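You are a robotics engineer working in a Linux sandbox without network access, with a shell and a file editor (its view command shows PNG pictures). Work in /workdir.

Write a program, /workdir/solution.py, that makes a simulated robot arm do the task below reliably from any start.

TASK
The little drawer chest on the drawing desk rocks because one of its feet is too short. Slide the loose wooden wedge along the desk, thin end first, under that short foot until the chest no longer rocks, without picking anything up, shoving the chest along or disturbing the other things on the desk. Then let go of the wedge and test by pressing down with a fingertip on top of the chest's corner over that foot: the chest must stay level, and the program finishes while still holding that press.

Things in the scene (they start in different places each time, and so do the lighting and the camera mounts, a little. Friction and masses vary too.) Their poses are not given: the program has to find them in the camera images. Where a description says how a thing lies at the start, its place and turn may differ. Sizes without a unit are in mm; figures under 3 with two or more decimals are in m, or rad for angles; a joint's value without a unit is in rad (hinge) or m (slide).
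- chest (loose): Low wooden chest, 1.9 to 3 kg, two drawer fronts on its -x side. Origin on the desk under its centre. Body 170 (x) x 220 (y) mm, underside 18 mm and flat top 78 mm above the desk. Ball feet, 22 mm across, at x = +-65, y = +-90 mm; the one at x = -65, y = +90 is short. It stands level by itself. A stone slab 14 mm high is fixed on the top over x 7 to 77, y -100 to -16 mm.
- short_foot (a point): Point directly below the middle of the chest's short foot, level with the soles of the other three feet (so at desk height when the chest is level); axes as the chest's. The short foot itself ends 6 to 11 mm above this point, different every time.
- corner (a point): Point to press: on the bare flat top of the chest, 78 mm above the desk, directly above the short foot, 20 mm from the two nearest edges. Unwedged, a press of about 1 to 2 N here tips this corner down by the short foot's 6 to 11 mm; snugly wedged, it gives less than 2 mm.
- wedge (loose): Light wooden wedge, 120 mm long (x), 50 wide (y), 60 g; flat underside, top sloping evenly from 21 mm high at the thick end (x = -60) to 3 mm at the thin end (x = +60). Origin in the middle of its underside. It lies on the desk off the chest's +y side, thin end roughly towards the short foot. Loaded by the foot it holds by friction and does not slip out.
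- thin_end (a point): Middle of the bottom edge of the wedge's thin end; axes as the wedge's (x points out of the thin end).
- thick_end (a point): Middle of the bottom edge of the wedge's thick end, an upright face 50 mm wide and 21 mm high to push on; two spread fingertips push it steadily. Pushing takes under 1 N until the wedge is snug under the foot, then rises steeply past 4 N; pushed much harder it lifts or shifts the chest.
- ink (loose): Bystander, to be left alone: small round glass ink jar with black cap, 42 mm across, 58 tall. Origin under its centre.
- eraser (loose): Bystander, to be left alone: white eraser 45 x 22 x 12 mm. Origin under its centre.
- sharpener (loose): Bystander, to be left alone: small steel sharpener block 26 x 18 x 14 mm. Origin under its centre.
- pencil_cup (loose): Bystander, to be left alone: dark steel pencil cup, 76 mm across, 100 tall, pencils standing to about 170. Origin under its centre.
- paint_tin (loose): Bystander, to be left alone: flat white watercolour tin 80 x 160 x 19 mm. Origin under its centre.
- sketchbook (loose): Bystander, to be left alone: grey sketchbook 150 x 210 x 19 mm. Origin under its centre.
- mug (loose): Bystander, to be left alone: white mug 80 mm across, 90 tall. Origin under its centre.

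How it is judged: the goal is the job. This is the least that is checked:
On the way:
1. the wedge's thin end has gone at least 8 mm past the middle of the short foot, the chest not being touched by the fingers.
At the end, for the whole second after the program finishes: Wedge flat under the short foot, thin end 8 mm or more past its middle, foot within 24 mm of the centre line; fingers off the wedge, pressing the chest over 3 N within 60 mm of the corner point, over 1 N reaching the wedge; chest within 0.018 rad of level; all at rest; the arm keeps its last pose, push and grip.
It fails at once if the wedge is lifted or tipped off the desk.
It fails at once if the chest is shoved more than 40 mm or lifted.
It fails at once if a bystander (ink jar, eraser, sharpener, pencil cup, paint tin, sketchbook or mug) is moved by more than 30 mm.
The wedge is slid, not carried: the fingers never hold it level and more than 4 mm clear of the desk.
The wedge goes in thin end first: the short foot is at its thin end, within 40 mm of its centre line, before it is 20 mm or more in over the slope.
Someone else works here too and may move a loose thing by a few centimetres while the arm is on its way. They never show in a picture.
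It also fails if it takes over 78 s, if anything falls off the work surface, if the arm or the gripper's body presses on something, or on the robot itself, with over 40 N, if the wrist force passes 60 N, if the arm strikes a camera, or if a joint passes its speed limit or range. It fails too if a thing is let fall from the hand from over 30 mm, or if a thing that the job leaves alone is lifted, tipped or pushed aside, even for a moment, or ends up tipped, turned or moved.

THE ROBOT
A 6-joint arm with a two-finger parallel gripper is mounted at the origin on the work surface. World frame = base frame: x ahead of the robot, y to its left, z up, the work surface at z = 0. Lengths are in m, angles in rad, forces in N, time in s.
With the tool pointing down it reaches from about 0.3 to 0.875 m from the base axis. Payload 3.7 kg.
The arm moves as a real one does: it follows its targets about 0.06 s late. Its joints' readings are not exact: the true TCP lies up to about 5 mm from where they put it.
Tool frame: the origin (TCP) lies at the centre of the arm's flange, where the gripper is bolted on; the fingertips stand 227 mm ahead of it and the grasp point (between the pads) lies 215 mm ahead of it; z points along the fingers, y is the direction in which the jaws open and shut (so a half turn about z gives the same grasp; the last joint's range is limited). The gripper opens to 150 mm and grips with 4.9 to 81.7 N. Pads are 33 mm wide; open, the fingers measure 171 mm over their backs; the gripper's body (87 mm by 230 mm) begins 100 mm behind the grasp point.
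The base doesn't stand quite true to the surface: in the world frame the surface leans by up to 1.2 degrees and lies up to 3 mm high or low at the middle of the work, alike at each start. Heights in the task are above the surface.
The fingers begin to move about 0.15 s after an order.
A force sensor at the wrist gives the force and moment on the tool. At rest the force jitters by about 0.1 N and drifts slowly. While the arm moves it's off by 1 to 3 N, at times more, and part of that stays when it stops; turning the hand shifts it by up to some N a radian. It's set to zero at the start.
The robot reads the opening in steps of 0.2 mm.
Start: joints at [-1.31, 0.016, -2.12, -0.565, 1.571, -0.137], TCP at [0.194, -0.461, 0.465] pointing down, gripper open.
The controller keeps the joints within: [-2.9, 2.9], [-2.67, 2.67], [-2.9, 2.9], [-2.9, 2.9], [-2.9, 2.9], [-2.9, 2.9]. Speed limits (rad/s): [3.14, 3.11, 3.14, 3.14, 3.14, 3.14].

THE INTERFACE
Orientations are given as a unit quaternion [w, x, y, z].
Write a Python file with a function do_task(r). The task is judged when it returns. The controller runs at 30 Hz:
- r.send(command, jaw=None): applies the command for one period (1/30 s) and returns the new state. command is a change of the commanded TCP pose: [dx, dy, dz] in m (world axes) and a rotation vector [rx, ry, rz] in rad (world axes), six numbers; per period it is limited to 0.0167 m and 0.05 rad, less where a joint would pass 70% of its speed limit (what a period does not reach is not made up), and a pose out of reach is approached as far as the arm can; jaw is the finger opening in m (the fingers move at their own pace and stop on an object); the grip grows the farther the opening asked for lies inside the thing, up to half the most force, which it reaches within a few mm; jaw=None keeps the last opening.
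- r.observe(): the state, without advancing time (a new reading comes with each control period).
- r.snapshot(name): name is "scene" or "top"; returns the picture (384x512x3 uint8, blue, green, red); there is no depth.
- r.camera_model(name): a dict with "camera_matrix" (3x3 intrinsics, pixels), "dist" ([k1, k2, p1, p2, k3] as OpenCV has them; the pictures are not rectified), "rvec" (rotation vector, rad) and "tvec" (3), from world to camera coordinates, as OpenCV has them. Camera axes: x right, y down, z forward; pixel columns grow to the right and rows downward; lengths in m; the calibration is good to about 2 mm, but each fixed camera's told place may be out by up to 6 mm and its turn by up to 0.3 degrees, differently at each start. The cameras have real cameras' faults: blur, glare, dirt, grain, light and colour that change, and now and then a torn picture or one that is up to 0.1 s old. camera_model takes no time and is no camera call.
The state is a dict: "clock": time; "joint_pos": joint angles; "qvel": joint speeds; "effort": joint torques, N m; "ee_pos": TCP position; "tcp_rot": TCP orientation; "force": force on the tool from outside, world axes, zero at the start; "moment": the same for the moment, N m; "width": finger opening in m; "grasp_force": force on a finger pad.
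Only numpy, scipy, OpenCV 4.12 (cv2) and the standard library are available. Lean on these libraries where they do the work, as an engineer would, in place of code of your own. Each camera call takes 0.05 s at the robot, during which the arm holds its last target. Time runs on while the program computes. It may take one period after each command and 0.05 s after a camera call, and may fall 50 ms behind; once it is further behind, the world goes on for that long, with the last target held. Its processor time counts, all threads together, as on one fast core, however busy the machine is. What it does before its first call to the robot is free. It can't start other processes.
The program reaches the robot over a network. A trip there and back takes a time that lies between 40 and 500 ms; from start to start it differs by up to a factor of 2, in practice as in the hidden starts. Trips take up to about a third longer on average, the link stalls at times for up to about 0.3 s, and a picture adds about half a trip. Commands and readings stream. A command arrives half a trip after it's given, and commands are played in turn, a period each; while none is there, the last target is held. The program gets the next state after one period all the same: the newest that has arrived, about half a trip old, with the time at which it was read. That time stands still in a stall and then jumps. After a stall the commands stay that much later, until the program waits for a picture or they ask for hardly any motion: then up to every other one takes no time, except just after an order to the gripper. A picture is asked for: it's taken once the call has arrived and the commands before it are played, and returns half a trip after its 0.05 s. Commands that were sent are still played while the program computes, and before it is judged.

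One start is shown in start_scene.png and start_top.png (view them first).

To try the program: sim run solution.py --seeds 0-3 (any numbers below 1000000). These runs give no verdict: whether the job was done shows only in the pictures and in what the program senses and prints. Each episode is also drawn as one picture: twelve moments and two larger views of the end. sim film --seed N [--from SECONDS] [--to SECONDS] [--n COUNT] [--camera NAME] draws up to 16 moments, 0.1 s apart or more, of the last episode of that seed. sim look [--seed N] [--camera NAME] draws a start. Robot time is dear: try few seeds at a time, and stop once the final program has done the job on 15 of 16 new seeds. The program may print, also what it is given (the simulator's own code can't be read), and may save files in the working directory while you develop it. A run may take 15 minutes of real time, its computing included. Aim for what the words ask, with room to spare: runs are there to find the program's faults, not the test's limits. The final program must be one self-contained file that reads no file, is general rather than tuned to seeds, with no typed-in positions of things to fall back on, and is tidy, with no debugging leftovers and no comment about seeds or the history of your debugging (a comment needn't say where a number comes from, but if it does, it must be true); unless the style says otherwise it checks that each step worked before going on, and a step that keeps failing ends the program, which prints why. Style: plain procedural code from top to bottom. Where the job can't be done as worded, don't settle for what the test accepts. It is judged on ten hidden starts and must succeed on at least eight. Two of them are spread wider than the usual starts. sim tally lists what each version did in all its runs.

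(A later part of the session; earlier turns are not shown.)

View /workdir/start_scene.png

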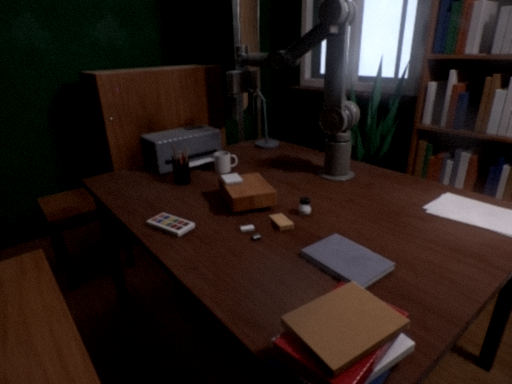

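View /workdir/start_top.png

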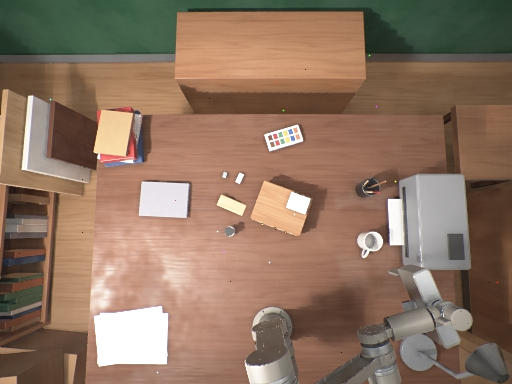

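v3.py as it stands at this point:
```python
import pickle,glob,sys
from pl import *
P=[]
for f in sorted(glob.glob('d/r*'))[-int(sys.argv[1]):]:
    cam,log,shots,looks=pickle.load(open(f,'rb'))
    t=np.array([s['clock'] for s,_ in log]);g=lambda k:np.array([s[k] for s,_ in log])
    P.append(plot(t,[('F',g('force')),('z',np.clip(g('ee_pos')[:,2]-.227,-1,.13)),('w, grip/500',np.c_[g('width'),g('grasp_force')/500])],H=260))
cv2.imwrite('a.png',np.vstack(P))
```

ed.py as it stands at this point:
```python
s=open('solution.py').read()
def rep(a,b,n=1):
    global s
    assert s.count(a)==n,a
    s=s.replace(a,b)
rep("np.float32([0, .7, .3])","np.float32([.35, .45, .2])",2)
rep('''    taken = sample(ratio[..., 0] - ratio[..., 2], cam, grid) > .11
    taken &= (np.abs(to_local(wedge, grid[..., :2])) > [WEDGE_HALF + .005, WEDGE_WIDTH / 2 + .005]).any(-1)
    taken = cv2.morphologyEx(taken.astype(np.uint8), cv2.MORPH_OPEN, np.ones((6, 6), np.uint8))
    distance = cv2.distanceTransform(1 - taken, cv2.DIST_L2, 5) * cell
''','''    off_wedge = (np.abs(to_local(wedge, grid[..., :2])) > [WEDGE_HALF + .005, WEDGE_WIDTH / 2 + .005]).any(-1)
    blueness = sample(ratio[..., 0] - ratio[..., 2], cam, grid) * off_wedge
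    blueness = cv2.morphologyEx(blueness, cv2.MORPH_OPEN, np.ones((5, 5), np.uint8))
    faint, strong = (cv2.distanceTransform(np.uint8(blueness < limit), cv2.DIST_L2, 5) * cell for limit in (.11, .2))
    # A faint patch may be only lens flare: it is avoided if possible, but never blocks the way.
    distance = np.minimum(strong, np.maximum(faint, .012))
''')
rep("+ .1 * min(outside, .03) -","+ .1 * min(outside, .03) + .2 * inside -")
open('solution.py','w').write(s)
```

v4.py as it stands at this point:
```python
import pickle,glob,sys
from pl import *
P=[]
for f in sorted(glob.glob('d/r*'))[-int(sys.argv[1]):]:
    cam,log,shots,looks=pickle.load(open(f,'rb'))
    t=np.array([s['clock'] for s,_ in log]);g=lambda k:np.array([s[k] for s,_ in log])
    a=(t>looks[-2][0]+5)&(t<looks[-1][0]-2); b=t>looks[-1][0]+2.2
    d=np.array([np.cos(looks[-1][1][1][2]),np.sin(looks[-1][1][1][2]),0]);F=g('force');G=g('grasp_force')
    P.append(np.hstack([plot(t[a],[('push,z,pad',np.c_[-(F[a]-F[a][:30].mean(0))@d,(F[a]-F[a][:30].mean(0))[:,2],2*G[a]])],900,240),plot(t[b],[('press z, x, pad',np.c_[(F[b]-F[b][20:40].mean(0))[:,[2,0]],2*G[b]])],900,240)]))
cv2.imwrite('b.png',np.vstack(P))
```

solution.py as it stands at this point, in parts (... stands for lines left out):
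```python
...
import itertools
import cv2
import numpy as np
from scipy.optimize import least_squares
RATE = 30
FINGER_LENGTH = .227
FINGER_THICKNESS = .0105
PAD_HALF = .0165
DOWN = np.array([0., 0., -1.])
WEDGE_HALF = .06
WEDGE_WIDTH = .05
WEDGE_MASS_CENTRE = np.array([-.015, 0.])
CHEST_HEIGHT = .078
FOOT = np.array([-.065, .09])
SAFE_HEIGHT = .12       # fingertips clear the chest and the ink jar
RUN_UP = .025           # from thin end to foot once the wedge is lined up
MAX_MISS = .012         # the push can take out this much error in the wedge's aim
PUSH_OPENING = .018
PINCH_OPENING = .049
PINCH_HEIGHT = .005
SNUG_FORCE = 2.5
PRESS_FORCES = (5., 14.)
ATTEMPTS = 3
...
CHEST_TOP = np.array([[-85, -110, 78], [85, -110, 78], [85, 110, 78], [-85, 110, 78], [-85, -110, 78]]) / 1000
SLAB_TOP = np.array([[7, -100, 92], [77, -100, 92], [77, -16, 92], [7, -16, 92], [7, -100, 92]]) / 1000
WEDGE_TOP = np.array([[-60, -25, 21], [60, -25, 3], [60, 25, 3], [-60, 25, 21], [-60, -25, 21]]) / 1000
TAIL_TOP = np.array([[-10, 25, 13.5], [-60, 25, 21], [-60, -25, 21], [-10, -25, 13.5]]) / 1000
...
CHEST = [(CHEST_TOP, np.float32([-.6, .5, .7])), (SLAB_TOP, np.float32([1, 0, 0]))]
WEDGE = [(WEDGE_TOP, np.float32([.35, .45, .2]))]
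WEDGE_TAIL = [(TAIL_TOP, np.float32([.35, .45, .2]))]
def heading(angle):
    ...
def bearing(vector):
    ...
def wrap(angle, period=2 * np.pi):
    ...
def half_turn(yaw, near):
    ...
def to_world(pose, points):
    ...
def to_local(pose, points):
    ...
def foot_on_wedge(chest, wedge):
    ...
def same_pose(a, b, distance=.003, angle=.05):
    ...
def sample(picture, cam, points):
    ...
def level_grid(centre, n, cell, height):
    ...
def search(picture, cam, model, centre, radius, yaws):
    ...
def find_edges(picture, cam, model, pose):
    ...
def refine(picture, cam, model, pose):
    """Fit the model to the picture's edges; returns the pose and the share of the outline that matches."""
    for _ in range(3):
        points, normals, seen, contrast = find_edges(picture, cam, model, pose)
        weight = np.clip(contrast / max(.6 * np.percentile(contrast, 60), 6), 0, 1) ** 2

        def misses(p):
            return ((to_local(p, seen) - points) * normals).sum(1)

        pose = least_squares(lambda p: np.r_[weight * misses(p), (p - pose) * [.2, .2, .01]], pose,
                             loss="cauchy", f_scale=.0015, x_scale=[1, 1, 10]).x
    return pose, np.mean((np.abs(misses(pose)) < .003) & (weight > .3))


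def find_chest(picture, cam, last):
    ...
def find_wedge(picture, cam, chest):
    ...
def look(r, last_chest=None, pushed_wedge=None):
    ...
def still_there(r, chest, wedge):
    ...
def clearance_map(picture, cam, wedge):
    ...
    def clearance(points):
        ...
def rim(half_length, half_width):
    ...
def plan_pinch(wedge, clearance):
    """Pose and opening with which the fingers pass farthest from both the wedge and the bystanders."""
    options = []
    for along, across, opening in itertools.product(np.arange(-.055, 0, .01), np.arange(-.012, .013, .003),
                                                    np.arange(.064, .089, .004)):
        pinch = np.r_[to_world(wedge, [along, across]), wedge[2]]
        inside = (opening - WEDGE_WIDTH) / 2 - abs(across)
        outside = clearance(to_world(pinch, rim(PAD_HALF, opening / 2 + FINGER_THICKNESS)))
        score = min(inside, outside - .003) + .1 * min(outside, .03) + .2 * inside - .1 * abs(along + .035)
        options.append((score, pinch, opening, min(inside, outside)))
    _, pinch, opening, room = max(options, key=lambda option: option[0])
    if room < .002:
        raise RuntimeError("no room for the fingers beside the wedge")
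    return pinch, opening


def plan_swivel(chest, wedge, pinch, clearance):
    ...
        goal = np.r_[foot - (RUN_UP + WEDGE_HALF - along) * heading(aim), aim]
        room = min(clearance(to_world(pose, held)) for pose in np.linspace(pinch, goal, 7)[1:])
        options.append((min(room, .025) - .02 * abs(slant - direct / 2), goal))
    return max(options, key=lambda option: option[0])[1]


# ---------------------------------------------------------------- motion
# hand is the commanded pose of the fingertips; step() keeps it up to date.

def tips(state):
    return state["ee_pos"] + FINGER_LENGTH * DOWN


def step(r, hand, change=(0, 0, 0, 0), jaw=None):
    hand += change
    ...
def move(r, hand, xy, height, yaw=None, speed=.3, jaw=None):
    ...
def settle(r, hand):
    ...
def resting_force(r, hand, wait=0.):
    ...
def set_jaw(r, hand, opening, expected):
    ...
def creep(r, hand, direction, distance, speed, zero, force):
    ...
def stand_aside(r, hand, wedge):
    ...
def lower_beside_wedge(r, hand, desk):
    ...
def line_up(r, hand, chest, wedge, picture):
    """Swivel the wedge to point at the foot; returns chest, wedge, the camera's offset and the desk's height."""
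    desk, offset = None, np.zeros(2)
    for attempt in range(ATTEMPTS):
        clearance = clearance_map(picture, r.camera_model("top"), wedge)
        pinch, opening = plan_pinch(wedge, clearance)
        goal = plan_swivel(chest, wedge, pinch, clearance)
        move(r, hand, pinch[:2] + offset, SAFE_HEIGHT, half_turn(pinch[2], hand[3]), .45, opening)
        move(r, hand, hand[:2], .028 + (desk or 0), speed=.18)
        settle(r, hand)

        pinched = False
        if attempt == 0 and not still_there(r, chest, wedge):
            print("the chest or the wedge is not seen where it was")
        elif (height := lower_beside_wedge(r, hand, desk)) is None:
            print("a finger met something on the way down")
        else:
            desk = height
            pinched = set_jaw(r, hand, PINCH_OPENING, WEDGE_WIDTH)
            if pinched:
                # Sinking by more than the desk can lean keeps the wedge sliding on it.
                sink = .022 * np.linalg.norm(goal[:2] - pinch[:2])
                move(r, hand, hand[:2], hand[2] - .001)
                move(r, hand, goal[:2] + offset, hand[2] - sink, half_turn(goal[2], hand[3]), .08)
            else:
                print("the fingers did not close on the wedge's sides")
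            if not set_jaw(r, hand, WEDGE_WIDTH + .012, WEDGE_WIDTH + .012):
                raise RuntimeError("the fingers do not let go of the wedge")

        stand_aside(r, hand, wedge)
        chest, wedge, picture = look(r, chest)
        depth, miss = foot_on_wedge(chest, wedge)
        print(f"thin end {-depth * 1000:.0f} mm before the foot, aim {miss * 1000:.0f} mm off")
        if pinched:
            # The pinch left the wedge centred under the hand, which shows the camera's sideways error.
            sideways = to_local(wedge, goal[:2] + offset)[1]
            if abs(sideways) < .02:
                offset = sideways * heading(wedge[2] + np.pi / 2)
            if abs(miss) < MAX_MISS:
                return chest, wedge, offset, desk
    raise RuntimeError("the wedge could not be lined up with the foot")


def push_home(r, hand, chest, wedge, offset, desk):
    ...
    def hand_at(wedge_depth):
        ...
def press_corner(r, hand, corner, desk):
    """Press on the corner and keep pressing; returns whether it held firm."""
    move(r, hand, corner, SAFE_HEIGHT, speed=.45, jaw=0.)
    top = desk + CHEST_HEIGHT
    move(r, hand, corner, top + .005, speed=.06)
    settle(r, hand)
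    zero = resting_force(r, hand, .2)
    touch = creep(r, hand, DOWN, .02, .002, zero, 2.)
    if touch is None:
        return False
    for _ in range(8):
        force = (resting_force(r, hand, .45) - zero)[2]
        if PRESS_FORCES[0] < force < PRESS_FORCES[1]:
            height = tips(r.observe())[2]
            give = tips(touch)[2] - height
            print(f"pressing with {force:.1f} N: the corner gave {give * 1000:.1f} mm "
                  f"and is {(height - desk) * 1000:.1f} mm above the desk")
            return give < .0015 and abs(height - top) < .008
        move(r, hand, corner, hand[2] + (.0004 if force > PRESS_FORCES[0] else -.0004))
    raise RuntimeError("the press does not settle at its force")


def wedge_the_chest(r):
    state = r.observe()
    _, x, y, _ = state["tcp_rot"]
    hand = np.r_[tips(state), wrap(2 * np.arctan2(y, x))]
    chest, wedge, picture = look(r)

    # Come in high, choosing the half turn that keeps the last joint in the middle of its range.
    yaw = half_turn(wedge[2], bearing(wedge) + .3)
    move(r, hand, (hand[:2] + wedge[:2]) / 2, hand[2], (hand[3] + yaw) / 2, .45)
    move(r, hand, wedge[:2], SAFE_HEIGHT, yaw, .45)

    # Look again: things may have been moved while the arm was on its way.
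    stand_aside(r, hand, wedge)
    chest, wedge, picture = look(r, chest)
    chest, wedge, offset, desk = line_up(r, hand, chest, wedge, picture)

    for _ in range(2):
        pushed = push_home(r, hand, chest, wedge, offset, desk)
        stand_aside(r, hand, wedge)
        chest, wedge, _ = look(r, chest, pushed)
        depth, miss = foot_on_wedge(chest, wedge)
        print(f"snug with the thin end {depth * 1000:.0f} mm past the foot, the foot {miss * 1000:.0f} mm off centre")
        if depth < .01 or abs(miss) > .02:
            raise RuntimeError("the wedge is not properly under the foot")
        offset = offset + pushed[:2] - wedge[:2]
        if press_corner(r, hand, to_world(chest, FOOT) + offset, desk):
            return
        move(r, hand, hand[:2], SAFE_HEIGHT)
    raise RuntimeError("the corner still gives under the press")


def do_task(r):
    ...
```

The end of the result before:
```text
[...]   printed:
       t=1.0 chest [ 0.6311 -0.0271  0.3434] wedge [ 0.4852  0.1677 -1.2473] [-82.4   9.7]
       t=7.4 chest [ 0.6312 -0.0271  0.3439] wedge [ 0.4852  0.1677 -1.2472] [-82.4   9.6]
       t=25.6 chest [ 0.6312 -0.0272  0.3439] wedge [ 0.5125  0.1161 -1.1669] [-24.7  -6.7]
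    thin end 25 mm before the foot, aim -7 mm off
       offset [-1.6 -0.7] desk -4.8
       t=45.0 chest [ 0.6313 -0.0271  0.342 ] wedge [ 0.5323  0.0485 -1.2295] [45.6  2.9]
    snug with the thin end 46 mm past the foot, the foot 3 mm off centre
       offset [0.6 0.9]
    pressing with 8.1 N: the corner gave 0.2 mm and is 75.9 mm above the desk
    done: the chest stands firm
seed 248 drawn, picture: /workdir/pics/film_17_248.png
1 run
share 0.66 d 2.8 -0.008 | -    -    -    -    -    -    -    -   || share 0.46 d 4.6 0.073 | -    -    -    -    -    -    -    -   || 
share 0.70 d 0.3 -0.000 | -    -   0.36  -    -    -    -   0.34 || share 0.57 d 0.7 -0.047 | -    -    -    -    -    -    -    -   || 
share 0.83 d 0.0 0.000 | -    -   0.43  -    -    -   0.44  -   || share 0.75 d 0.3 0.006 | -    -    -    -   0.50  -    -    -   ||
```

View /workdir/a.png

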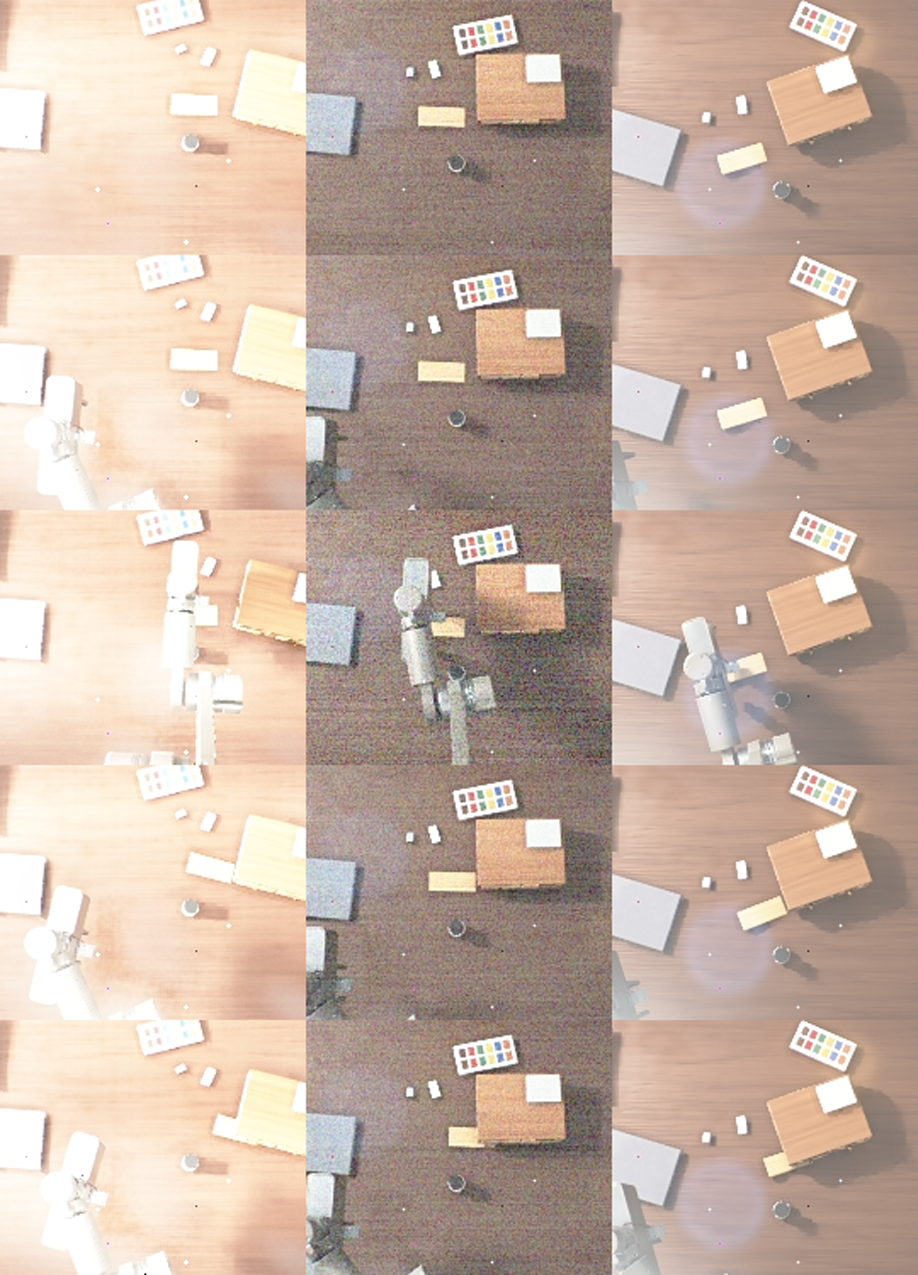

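```bash
cd /workdir; python3 v3.py 1; cat > t7.py <<'E'
import pickle,glob
from solution import *
np.set_printoptions(precision=1,suppress=True,linewidth=200)
fs=sorted(glob.glob('d/r*'))
cam,log,shots,looks=pickle.load(open(fs[-1],'rb'));c,w,pic=looks[1][1]
p,o=plan_pinch(w,clearance_map(pic,cam,w));print(to_local(w,p[:2])*1000,o)
cam,log,shots,looks=pickle.load(open(fs[-3],'rb'));c,w,pic=looks[1][1]
P,N,S,C=find_edges(pic,cam,WEDGE,w);print(((to_local(w,S)-P)*N).sum(1)*1000,C,sep='\n')
for f in fs:
    cam,log,shots,looks=pickle.load(open(f,'rb'))
    print(' '.join('%.2f/%.2f'%(refine(p,cam,CHEST,c)[1],refine(p,cam,WEDGE_TAIL if i==len(looks)-1 else WEDGE,w)[1]) for i,(_,(c,w,p)) in enumerate(looks)))
E
python3 t7.py
```

View /workdir/a.png

```text
[-55.  -3.] 0.08800000000000002
[ 4.9  5.4  5.6  5.4  4.7  4.   3.1  2.5  1.6  0.8  2.2  1.6  1.2  0.7  3.2  2.4  1.5  0.6 -0.1  0.3  2.   1.5  0.8 -0.3  0.8  0.8  1.9  2.8]
[26.4 28.6 31.6 35.6 37.5 39.7 40.3 44.3 51.1 51.4 36.7 42.7 40.7 42.9 32.8 44.  49.6 46.5 46.4 30.2 30.6 32.6 35.1 39.6 29.3 27.8 28.9 34.7]
0.72/1.00 0.73/1.00 0.73/0.96 0.69/1.00
0.70/1.00 0.72/1.00 0.74/1.00 0.72/1.00
0.67/1.00 0.61/1.00 0.61/1.00 0.64/1.00
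0.73/1.00 0.78/1.00 0.83/1.00 0.73/1.00
0.76/1.00 0.77/1.00 0.73/0.93 0.73/1.00
0.84/1.00 0.85/1.00 0.80/0.89 0.72/1.00
0.68/1.00 0.69/1.00 0.68/1.00 0.73/1.00 0.72/1.00
0.84/1.00 0.84/1.00 0.84/1.00 0.84/1.00 0.80/1.00
0.42/0.71 0.52/0.75 0.44/0.75 0.59/0.67
0.76/1.00 0.76/1.00 0.76/1.00 0.75/1.00
0.83/1.00 0.83/1.00 0.83/1.00 0.81/1.00
```

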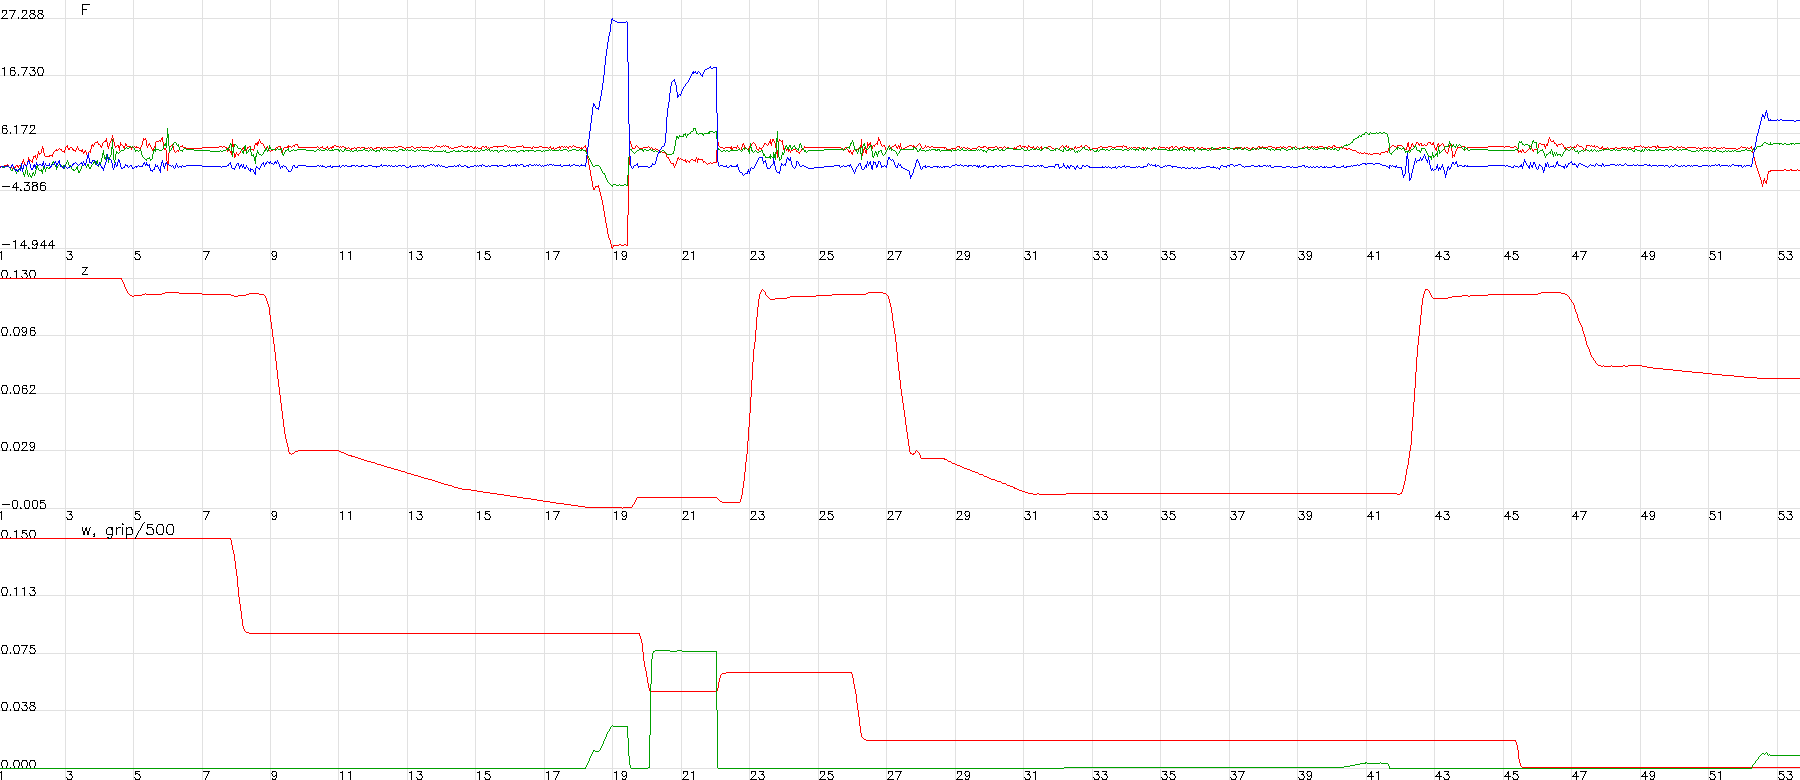

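```bash
cd /workdir; cat > ed.py <<'E'
s=open('solution.py').read()
def rep(a,b,n=1):
    global s
    assert s.count(a)==n,a
    s=s.replace(a,b)
rep("np.arange(-.055, 0, .01)","np.arange(-.045, 0, .01)")
rep("(np.abs(misses(pose)) < .003)","(np.abs(misses(pose)) < .004)")
rep("hand[2] - .001)","hand[2] - .0007)")
rep('''    move(r, hand, corner, SAFE_HEIGHT, speed=.45, jaw=0.)
    top = desk + CHEST_HEIGHT
    move(r, hand, corner, top + .005, speed=.06)
''','''    # The arm flexes outwards when it presses; slanting towards the base keeps that from dragging the chest.
    slant = np.r_[-.4 * heading(bearing(corner)), -1]
    top = desk + CHEST_HEIGHT
    move(r, hand, corner - .007 * slant[:2], SAFE_HEIGHT, speed=.45, jaw=0.)
    move(r, hand, hand[:2], top + .005, speed=.06)
''')
rep("creep(r, hand, DOWN, .02, .002, zero, 2.)","creep(r, hand, slant / np.linalg.norm(slant), .02, .0025, zero, 2.)")
rep("move(r, hand, corner, hand[2] + (","move(r, hand, hand[:2], hand[2] + (")
open('solution.py','w').write(s)
E
python3 ed.py; python3 t6.py; cat solution.py wrap.txt > dev.py; for s in 248 238; do sim run dev.py --seeds $s; done; python3 v4.py 2; python3 v3.py 2
```

View /workdir/b.png

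View /workdir/a.png

```text
160 qc qw ins out sweep back depth miss rel cx cy cyaw
[[ 0.523  0.643  0.016  0.012  0.012  0.012 -0.091 -0.052 -0.282  0.404 -0.248 -0.947]
 [ 0.597  0.935  0.019  0.021  0.018  0.041 -0.09  -0.05  -0.249  0.416 -0.222 -0.767]
 [ 0.659  1.     0.019  0.024  0.034  0.064 -0.086 -0.036 -0.195  0.465 -0.183 -0.544]
 [ 0.784  1.     0.019  0.039  0.045  0.077 -0.07   0.001 -0.008  0.563 -0.088 -0.11 ]
 [ 0.899  1.     0.019  0.056  0.056  0.09  -0.053  0.026  0.204  0.649  0.029  0.28 ]
 [ 0.977  1.     0.019  0.07   0.062  0.097 -0.041  0.054  0.256  0.704  0.087  0.638]]
seed 248: ran (54.77 s, 0.45 s of it while the program computed)
  peaks (forces smoothed over 0.04 s; joint_speed as a share of its limit): {'wrist_N': 27.35, 'joint_speed': 0.32}
  printed:
       t=1.1 chest [ 0.6311 -0.0271  0.3434] wedge [ 0.4852  0.1677 -1.2473] [-82.4   9.7]
       t=7.5 chest [ 0.6311 -0.0271  0.3435] wedge [ 0.4852  0.1677 -1.2472] [-82.4   9.6]
       t=25.6 chest [ 0.6312 -0.0271  0.3441] wedge [ 0.5121  0.1159 -1.176 ] [-24.7  -5.4]
    thin end 25 mm before the foot, aim -5 mm off
       offset [-2.1 -0.9] desk -4.6
       t=44.9 chest [ 0.6313 -0.0271  0.3416] wedge [ 0.5326  0.0487 -1.2283] [45.6  2.7]
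    snug with the thin end 46 mm past the foot, the foot 3 mm off centre
       offset [-0.3  0.7]
    pressing with 10.8 N: the corner gave 0.3 mm and is 75.6 mm above the desk
    done: the chest stands firm
seed 248 drawn, picture: /workdir/pics/film_18_248.png
1 run
seed 238: ran (53.13 s, 0.33 s of it while the program computed)
  peaks (forces smoothed over 0.04 s; joint_speed as a share of its limit): {'wrist_N': 26.35, 'joint_speed': 0.32}
  printed:
       t=0.9 chest [ 0.4615 -0.0569  5.8476] wedge [0.5081 0.1708 4.3745] [-74.4 -24.4]
       t=6.2 chest [ 0.4616 -0.0569  5.8473] wedge [0.5082 0.1708 4.3745] [-74.3 -24.4]
       t=24.0 chest [ 0.4615 -0.0568  5.8469] wedge [0.4738 0.131  4.2861] [-25.4   2.4]
    thin end 25 mm before the foot, aim 2 mm off
       offset [ 6.  -2.7] desk -4.4
       t=43.3 chest [ 0.4621 -0.0573  5.8477] wedge [ 0.446   0.0631 -1.9829] [47.6  0.1]
    snug with the thin end 48 mm past the foot, the foot 0 mm off centre
       offset [ 6.1 -0.6]
    pressing with 8.2 N: the corner gave 0.3 mm and is 74.8 mm above the desk
    done: the chest stands firm
seed 238 drawn, picture: /workdir/pics/film_19_238.png
1 run
```

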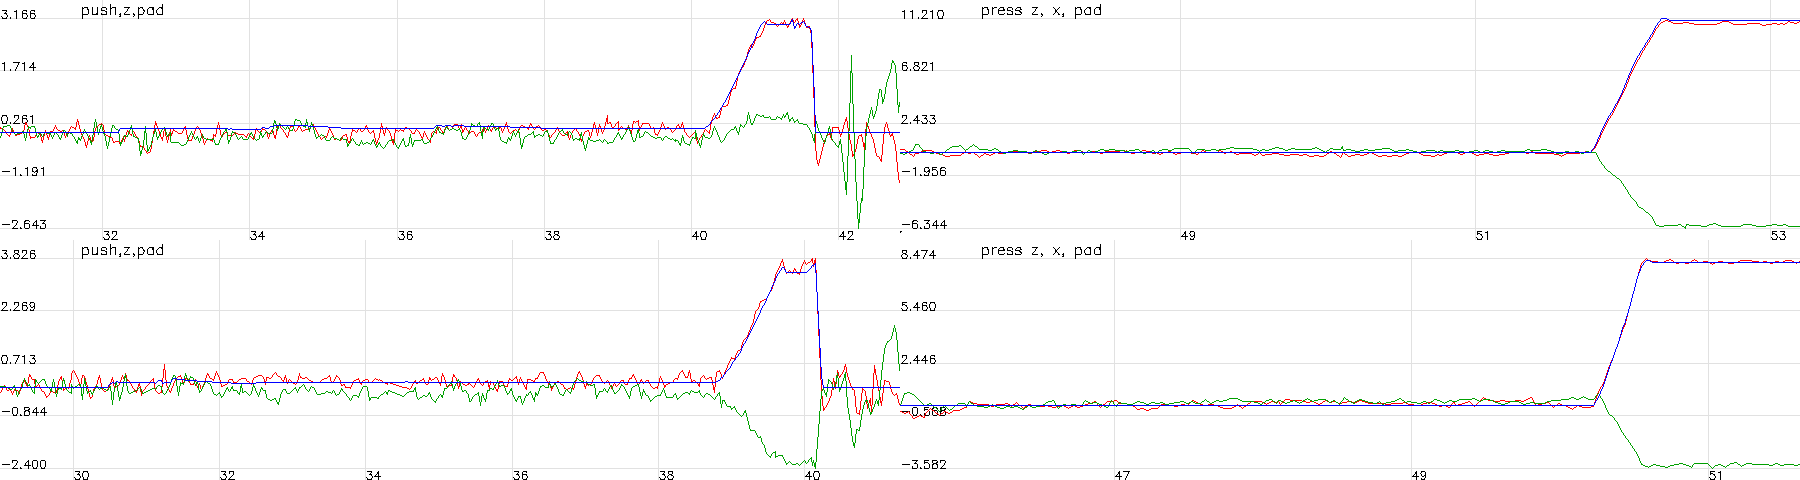

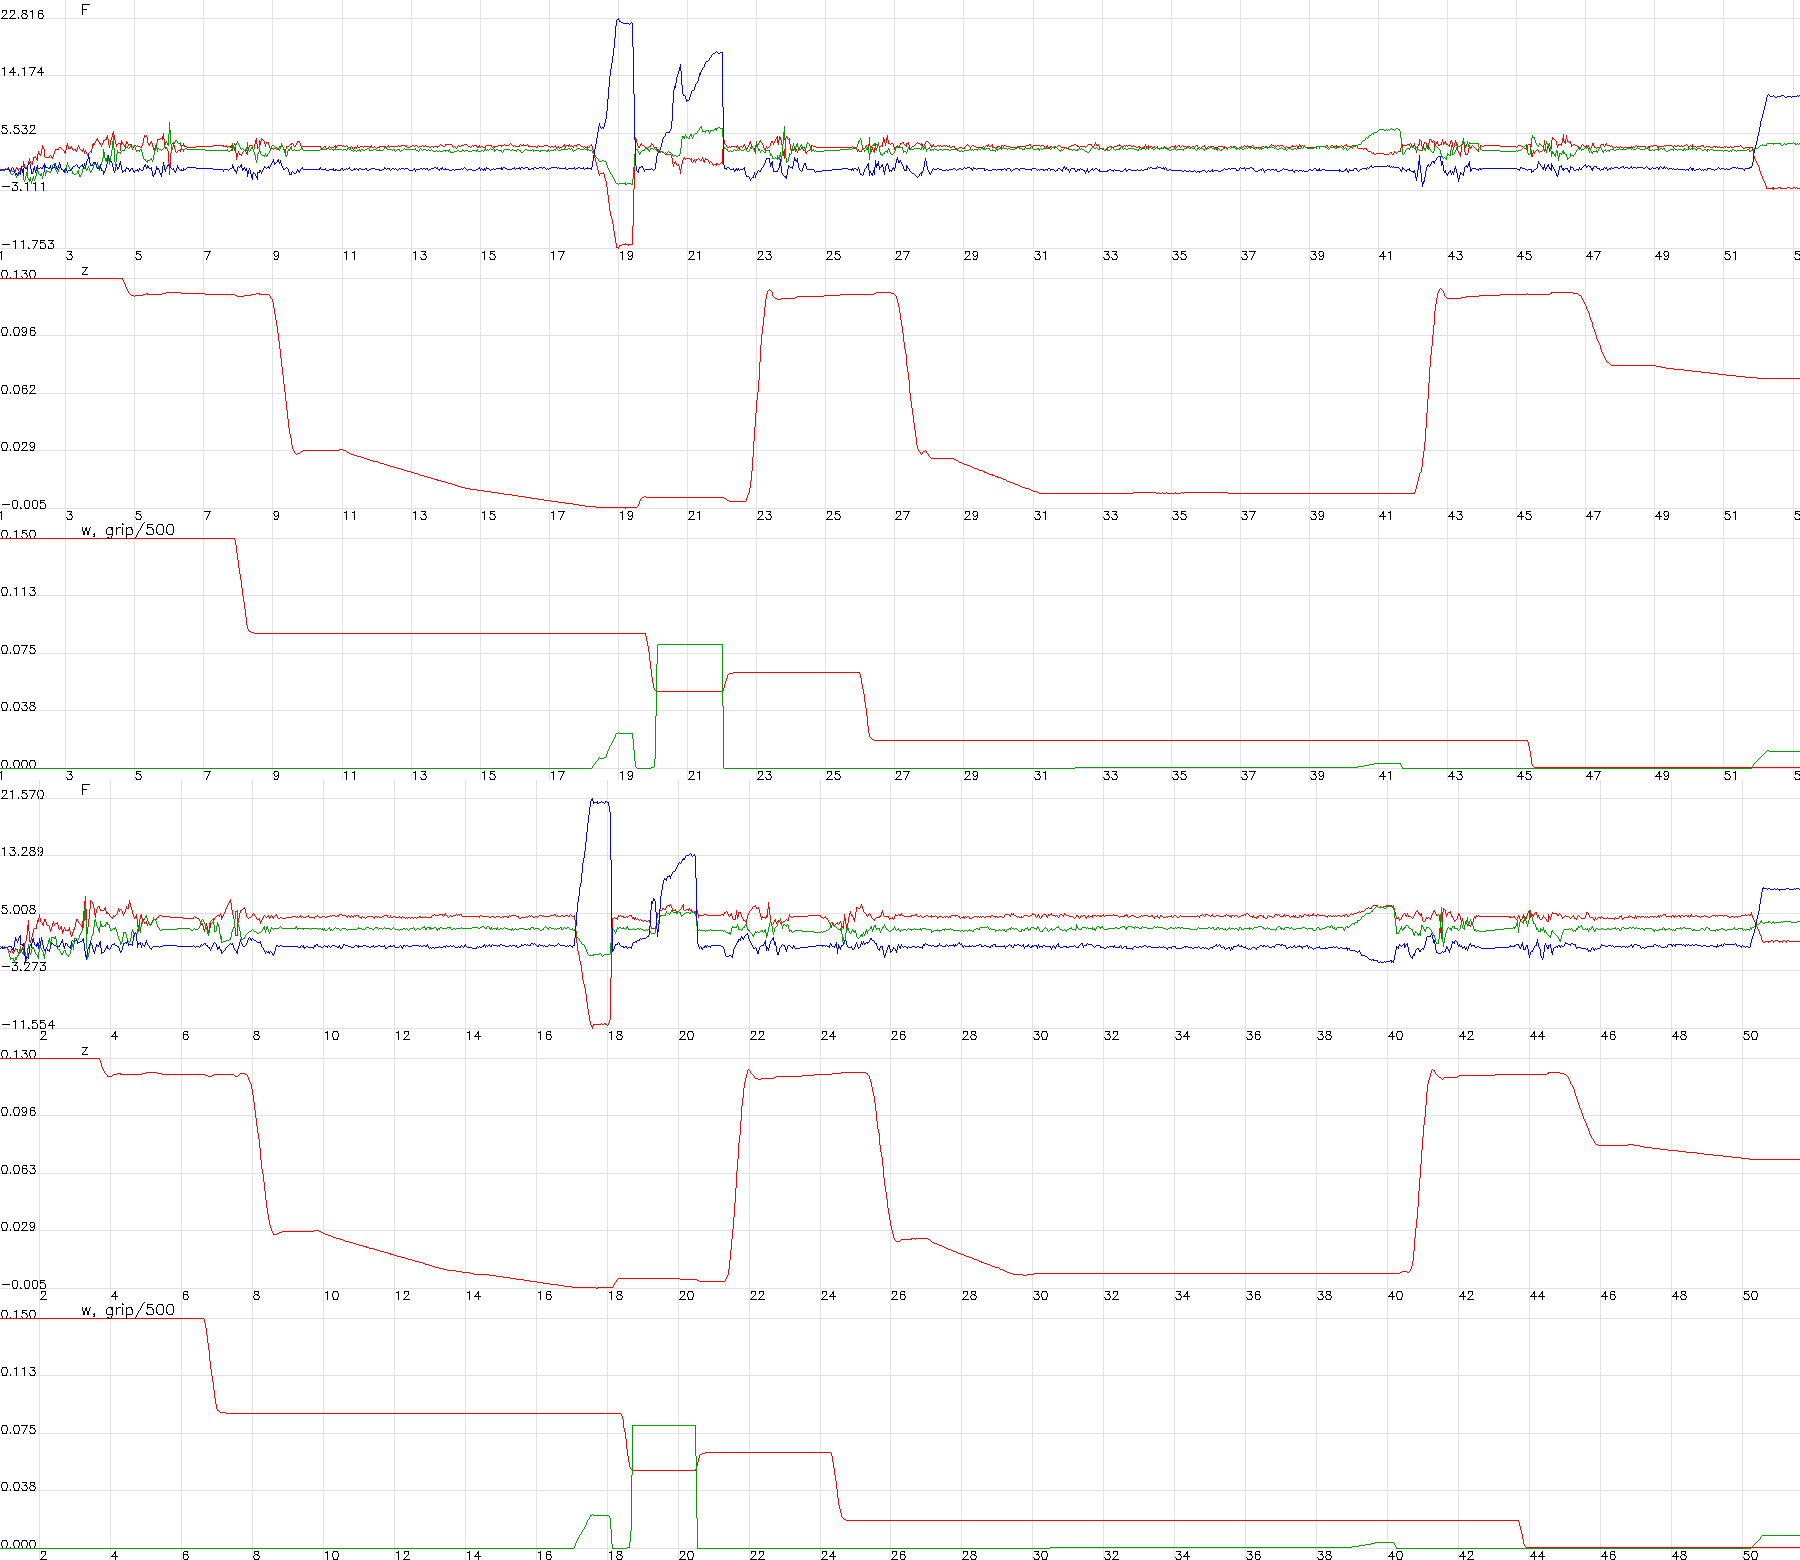

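```bash
cd /workdir; cat > ed.py <<'E'
s=open('solution.py').read()
def rep(a,b,n=1):
    global s
    assert s.count(a)==n,a
    s=s.replace(a,b)
rep("keeps that from dragging the chest.","lessens the drag on the chest.")
rep('''    chest, wedge, picture = look(r)
''','''    first_chest, wedge, _ = look(r)
    first_wedge = wedge
''')
rep('''    chest, wedge, picture = look(r, chest)
    chest, wedge, offset, desk = line_up(r, hand, chest, wedge, picture)
''','''    chest, wedge, picture = look(r, first_chest)
    if not (same_pose(chest, first_chest) and same_pose(wedge, first_wedge)):
        print("the chest or the wedge has been moved")
    chest, wedge, offset, desk = line_up(r, hand, chest, wedge, picture)
    unpushed_chest = chest
''')
rep('''        print(f"snug with the thin end {depth * 1000:.0f} mm past the foot, the foot {miss * 1000:.0f} mm off centre")
''','''        shift = np.linalg.norm(chest[:2] - unpushed_chest[:2])
        print(f"snug: thin end {depth * 1000:.0f} mm past the foot, foot {abs(miss) * 1000:.0f} mm off centre, "
              f"chest shifted {shift * 1000:.1f} mm")
''')
rep("aim {miss * 1000:.0f}","aim {abs(miss) * 1000:.0f}")
rep("# hand is the commanded pose of the fingertips; step() keeps it up to date.","# hand is the commanded pose of the fingertips; step() keeps it up to date.\n# offset is added to a place seen by the camera to get the same place in the arm's readings.")
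open('solution.py','w').write(s)
E
python3 ed.py; sed -n '/--- motion/,$p' solution.py; sim run solution.py --seeds 5000-5005
```

```text
# ---------------------------------------------------------------- motion
# hand is the commanded pose of the fingertips; step() keeps it up to date.
# offset is added to a place seen by the camera to get the same place in the arm's readings.

def tips(state):
    return state["ee_pos"] + FINGER_LENGTH * DOWN


def step(r, hand, change=(0, 0, 0, 0), jaw=None):
    hand += change
    return r.send([*change[:3], 0, 0, change[3]], jaw)


def move(r, hand, xy, height, yaw=None, speed=.3, jaw=None):
    """Straight, smooth move at no more than the given speed."""
    change = np.r_[xy, height, hand[3] if yaw is None else yaw] - hand
    distance = np.linalg.norm(change[:3])
    duration = max(np.pi / 2 * max(distance / speed, abs(change[3]) / (3 * speed)), 2 * np.sqrt(distance), .2)
    progress = (1 - np.cos(np.linspace(0, np.pi, int(duration * RATE) + 2))) / 2
    for share in np.diff(progress):
        step(r, hand, share * change, jaw)


def settle(r, hand):
    """Wait until the readings show the arm at rest on its target."""
    for _ in range(3 * RATE):
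        state = step(r, hand)
        if np.linalg.norm(tips(state) - hand[:3]) < .001 and np.abs(state["qvel"]).max() < .01:
            return state
    raise RuntimeError("the arm does not reach its target")


def resting_force(r, hand, wait=0.):
    """Mean force once the readings have advanced by wait seconds."""
    until = r.observe()["clock"] + wait
    while step(r, hand)["clock"] < until:
        pass
    return np.mean([step(r, hand)["force"] for _ in range(6)], axis=0)


def set_jaw(r, hand, opening, expected):
    """Order an opening; returns whether the fingers come to rest at the expected one."""
    steady = 0
    for _ in range(2 * RATE):
        steady = steady + 1 if abs(step(r, hand, jaw=opening)["width"] - expected) < .002 else 0
        if steady == 6:
            return True
    return False


def creep(r, hand, direction, distance, speed, zero, force):
    """Advance until the resistance holds above force; returns the last state before contact, or None.

    The command never gets far ahead of the readings, which bounds the force if the link stalls.
    """
    start = hand[:3].copy()
    free = state = r.observe()
    resistance = []
    while (hand[:3] - start) @ direction < distance:
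        lead = (hand[:3] - tips(state)) @ direction
        state = step(r, hand, np.r_[direction, 0] * speed / RATE * (lead < .5 * speed + .0008))
        resistance.append((zero - state["force"]) @ direction)
        if state["grasp_force"] < .2:
            free = state
        if len(resistance) > 2 and min(resistance[-2:]) > force / 2:
            if (zero - resting_force(r, hand, .45)) @ direction > force:
                return free
            resistance = []
    return None


def stand_aside(r, hand, wedge):
    """Lift the hand and swing it to the left, out of the top camera's way."""
    move(r, hand, hand[:2], SAFE_HEIGHT)
    move(r, hand, .5 * heading(bearing(wedge) + .6), SAFE_HEIGHT, speed=.45)
    settle(r, hand)


# ---------------------------------------------------------------- the steps of the job

def lower_beside_wedge(r, hand, desk):
    """Feel the way down past the wedge; returns the desk's height, or None if something is in the way."""
    settle(r, hand)
    zero = resting_force(r, hand)
    clear = .006 if desk is None else desk + PINCH_HEIGHT
    if creep(r, hand, DOWN, hand[2] - clear, .006, zero, 4.) is not None:
        return None
    if desk is None:
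        touch = creep(r, hand, DOWN, .022, .003, zero, 3.)
        if touch is None:
            raise RuntimeError("the fingertips do not find the desk")
        desk = tips(touch)[2]
        move(r, hand, hand[:2], desk + PINCH_HEIGHT)
    return desk


def line_up(r, hand, chest, wedge, picture):
    """Swivel the wedge to point at the foot; returns chest, wedge, the camera's offset and the desk's height."""
    desk, offset = None, np.zeros(2)
    for attempt in range(ATTEMPTS):
        clearance = clearance_map(picture, r.camera_model("top"), wedge)
        pinch, opening = plan_pinch(wedge, clearance)
        goal = plan_swivel(chest, wedge, pinch, clearance)
        move(r, hand, pinch[:2] + offset, SAFE_HEIGHT, half_turn(pinch[2], hand[3]), .45, opening)
        move(r, hand, hand[:2], .028 + (desk or 0), speed=.18)
        settle(r, hand)

        pinched = False
        if attempt == 0 and not still_there(r, chest, wedge):
            print("the chest or the wedge is not seen where it was")
        elif (height := lower_beside_wedge(r, hand, desk)) is None:
            print("a finger met something on the way down")
        else:
            desk = height
            pinched = set_jaw(r, hand, PINCH_OPENING, WEDGE_WIDTH)
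            if pinched:
                # Sinking by more than the desk can lean keeps the wedge sliding on it.
                sink = .022 * np.linalg.norm(goal[:2] - pinch[:2])
                move(r, hand, hand[:2], hand[2] - .0007)
                move(r, hand, goal[:2] + offset, hand[2] - sink, half_turn(goal[2], hand[3]), .08)
            else:
                print("the fingers did not close on the wedge's sides")
            if not set_jaw(r, hand, WEDGE_WIDTH + .012, WEDGE_WIDTH + .012):
                raise RuntimeError("the fingers do not let go of the wedge")

        stand_aside(r, hand, wedge)
        chest, wedge, picture = look(r, chest)
        depth, miss = foot_on_wedge(chest, wedge)
        print(f"thin end {-depth * 1000:.0f} mm before the foot, aim {abs(miss) * 1000:.0f} mm off")
        if pinched:
            # The pinch left the wedge centred under the hand, which shows the camera's sideways error.
            sideways = to_local(wedge, goal[:2] + offset)[1]
            if abs(sideways) < .02:
                offset = sideways * heading(wedge[2] + np.pi / 2)
            if abs(miss) < MAX_MISS:
                return chest, wedge, offset, desk
    raise RuntimeError("the wedge could not be lined up with the foot")


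def push_home(r, hand, chest, wedge, offset, desk):
    """Push on the thick end until the wedge is snug; returns where the wedge should then be."""
    foot = to_world(chest, FOOT)
    aim = bearing(foot - to_world(wedge, WEDGE_MASS_CENTRE))
    forward = heading(aim)
    depth, _ = foot_on_wedge(chest, wedge)

    def hand_at(wedge_depth):
        return foot + offset + (wedge_depth - 2 * WEDGE_HALF - PAD_HALF) * forward

    move(r, hand, hand_at(depth - .02), SAFE_HEIGHT, half_turn(aim, hand[3]), .45, PUSH_OPENING)
    move(r, hand, hand[:2], desk + .028, speed=.18)
    settle(r, hand)
    zero = resting_force(r, hand)
    if creep(r, hand, DOWN, .02, .008, zero, 4.) is not None:
        raise RuntimeError("something is in the way behind the wedge")

    # The foot meets the slope about 20 to 53 mm in; the rest of the slow stretch allows for camera error.
    start = max(.004, depth - .012)
    move(r, hand, hand_at(start), hand[2], speed=.03)
    settle(r, hand)
    zero = resting_force(r, hand)
    snug = creep(r, hand, np.r_[forward, 0], .078 - start, .006, zero, SNUG_FORCE)
    if snug is None:
        raise RuntimeError("the wedge went all the way in without meeting the foot")
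    pushed = np.r_[tips(r.observe())[:2] - offset + (WEDGE_HALF + PAD_HALF) * forward, aim]
    move(r, hand, hand[:2] - .012 * forward, hand[2], speed=.05)
    return pushed


def press_corner(r, hand, corner, desk):
    """Press on the corner and keep pressing; returns whether it held firm."""
    # The arm flexes outwards when it presses; slanting towards the base lessens the drag on the chest.
    slant = np.r_[-.4 * heading(bearing(corner)), -1]
    top = desk + CHEST_HEIGHT
    move(r, hand, corner - .007 * slant[:2], SAFE_HEIGHT, speed=.45, jaw=0.)
    move(r, hand, hand[:2], top + .005, speed=.06)
    settle(r, hand)
    zero = resting_force(r, hand, .2)
    touch = creep(r, hand, slant / np.linalg.norm(slant), .02, .0025, zero, 2.)
    if touch is None:
        return False
    for _ in range(8):
        force = (resting_force(r, hand, .45) - zero)[2]
        if PRESS_FORCES[0] < force < PRESS_FORCES[1]:
            height = tips(r.observe())[2]
            give = tips(touch)[2] - height
            print(f"pressing with {force:.1f} N: the corner gave {give * 1000:.1f} mm "
                  f"and is {(height - desk) * 1000:.1f} mm above the desk")
            return give < .0015 and abs(height - top) < .008
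        move(r, hand, hand[:2], hand[2] + (.0004 if force > PRESS_FORCES[0] else -.0004))
    raise RuntimeError("the press does not settle at its force")


def wedge_the_chest(r):
    state = r.observe()
    _, x, y, _ = state["tcp_rot"]
    hand = np.r_[tips(state), wrap(2 * np.arctan2(y, x))]
    first_chest, wedge, _ = look(r)
    first_wedge = wedge

    # Come in high, choosing the half turn that keeps the last joint in the middle of its range.
    yaw = half_turn(wedge[2], bearing(wedge) + .3)
    move(r, hand, (hand[:2] + wedge[:2]) / 2, hand[2], (hand[3] + yaw) / 2, .45)
    move(r, hand, wedge[:2], SAFE_HEIGHT, yaw, .45)

    # Look again: things may have been moved while the arm was on its way.
    stand_aside(r, hand, wedge)
    chest, wedge, picture = look(r, first_chest)
    if not (same_pose(chest, first_chest) and same_pose(wedge, first_wedge)):
        print("the chest or the wedge has been moved")
    chest, wedge, offset, desk = line_up(r, hand, chest, wedge, picture)
    unpushed_chest = chest

    for _ in range(2):
        pushed = push_home(r, hand, chest, wedge, offset, desk)
        stand_aside(r, hand, wedge)
        chest, wedge, _ = look(r, chest, pushed)
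        depth, miss = foot_on_wedge(chest, wedge)
        shift = np.linalg.norm(chest[:2] - unpushed_chest[:2])
        print(f"snug: thin end {depth * 1000:.0f} mm past the foot, foot {abs(miss) * 1000:.0f} mm off centre, "
              f"chest shifted {shift * 1000:.1f} mm")
        if depth < .01 or abs(miss) > .02:
            raise RuntimeError("the wedge is not properly under the foot")
        offset = offset + pushed[:2] - wedge[:2]
        if press_corner(r, hand, to_world(chest, FOOT) + offset, desk):
            return
        move(r, hand, hand[:2], SAFE_HEIGHT)
    raise RuntimeError("the corner still gives under the press")


def do_task(r):
    try:
        wedge_the_chest(r)
        print("done: the chest stands firm")
    except RuntimeError as error:
        print("stopped:", error)
seed 5000: ran (49.85 s, 0.26 s of it while the program computed)
  peaks (forces smoothed over 0.04 s; joint_speed as a share of its limit): {'wrist_N': 16.54, 'joint_speed': 0.32}
  printed:
    thin end 26 mm before the foot, aim 1 mm off
    snug: thin end 24 mm past the foot, foot 4 mm off centre, chest shifted 1.8 mm
    pressing with 8.2 N: the corner gave 0.3 mm and is 74.8 mm above the desk
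    done: the chest stands firm
seed 5001: ran (53.41 s, 0.28 s of it while the program computed)
  peaks (forces smoothed over 0.04 s; joint_speed as a share of its limit): {'wrist_N': 14.41, 'joint_speed': 0.32}
  printed:
    thin end 26 mm before the foot, aim 1 mm off
    snug: thin end 45 mm past the foot, foot 3 mm off centre, chest shifted 0.2 mm
    pressing with 9.0 N: the corner gave 0.3 mm and is 74.9 mm above the desk
    done: the chest stands firm
seed 5002: ran (54.98 s, 0.33 s of it while the program computed)
  peaks (forces smoothed over 0.04 s; joint_speed as a share of its limit): {'wrist_N': 16.78, 'joint_speed': 0.32}
  printed:
    thin end 25 mm before the foot, aim 2 mm off
    snug: thin end 29 mm past the foot, foot 0 mm off centre, chest shifted 0.3 mm
    pressing with 8.8 N: the corner gave 0.3 mm and is 74.7 mm above the desk
    done: the chest stands firm
seed 5003: ran (53.31 s, 0.32 s of it while the program computed)
  peaks (forces smoothed over 0.04 s; joint_speed as a share of its limit): {'wrist_N': 26.08, 'joint_speed': 0.31}
  printed:
    thin end 26 mm before the foot, aim 2 mm off
    snug: thin end 34 mm past the foot, foot 1 mm off centre, chest shifted 1.1 mm
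    pressing with 9.2 N: the corner gave 0.3 mm and is 75.1 mm above the desk
    done: the chest stands firm
seed 5004: ran (49.64 s, 0.22 s of it while the program computed)
  peaks (forces smoothed over 0.04 s; joint_speed as a share of its limit): {'wrist_N': 18.5, 'joint_speed': 0.29}
  printed:
    thin end 26 mm before the foot, aim 0 mm off
    snug: thin end 24 mm past the foot, foot 1 mm off centre, chest shifted 0.4 mm
    pressing with 8.0 N: the corner gave 0.3 mm and is 74.8 mm above the desk
    done: the chest stands firm
seed 5005: ran (54.76 s, 0.21 s of it while the program computed)
  peaks (forces smoothed over 0.04 s; joint_speed as a share of its limit): {'wrist_N': 25.09, 'joint_speed': 0.27}
  printed:
    thin end 25 mm before the foot, aim 1 mm off
    snug: thin end 52 mm past the foot, foot 1 mm off centre, chest shifted 0.9 mm
    pressing with 8.5 N: the corner gave 0.3 mm and is 75.3 mm above the desk
    done: the chest stands firm
seed 5000 drawn, picture: /workdir/pics/film_25_5000.png
seed 5001 drawn, picture: /workdir/pics/film_25_5001.png
seed 5002 drawn, picture: /workdir/pics/film_25_5002.png
seed 5003 drawn, picture: /workdir/pics/film_25_5003.png
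seed 5004 drawn, picture: /workdir/pics/film_25_5004.png
seed 5005 drawn, picture: /workdir/pics/film_25_5005.png
6 run
```

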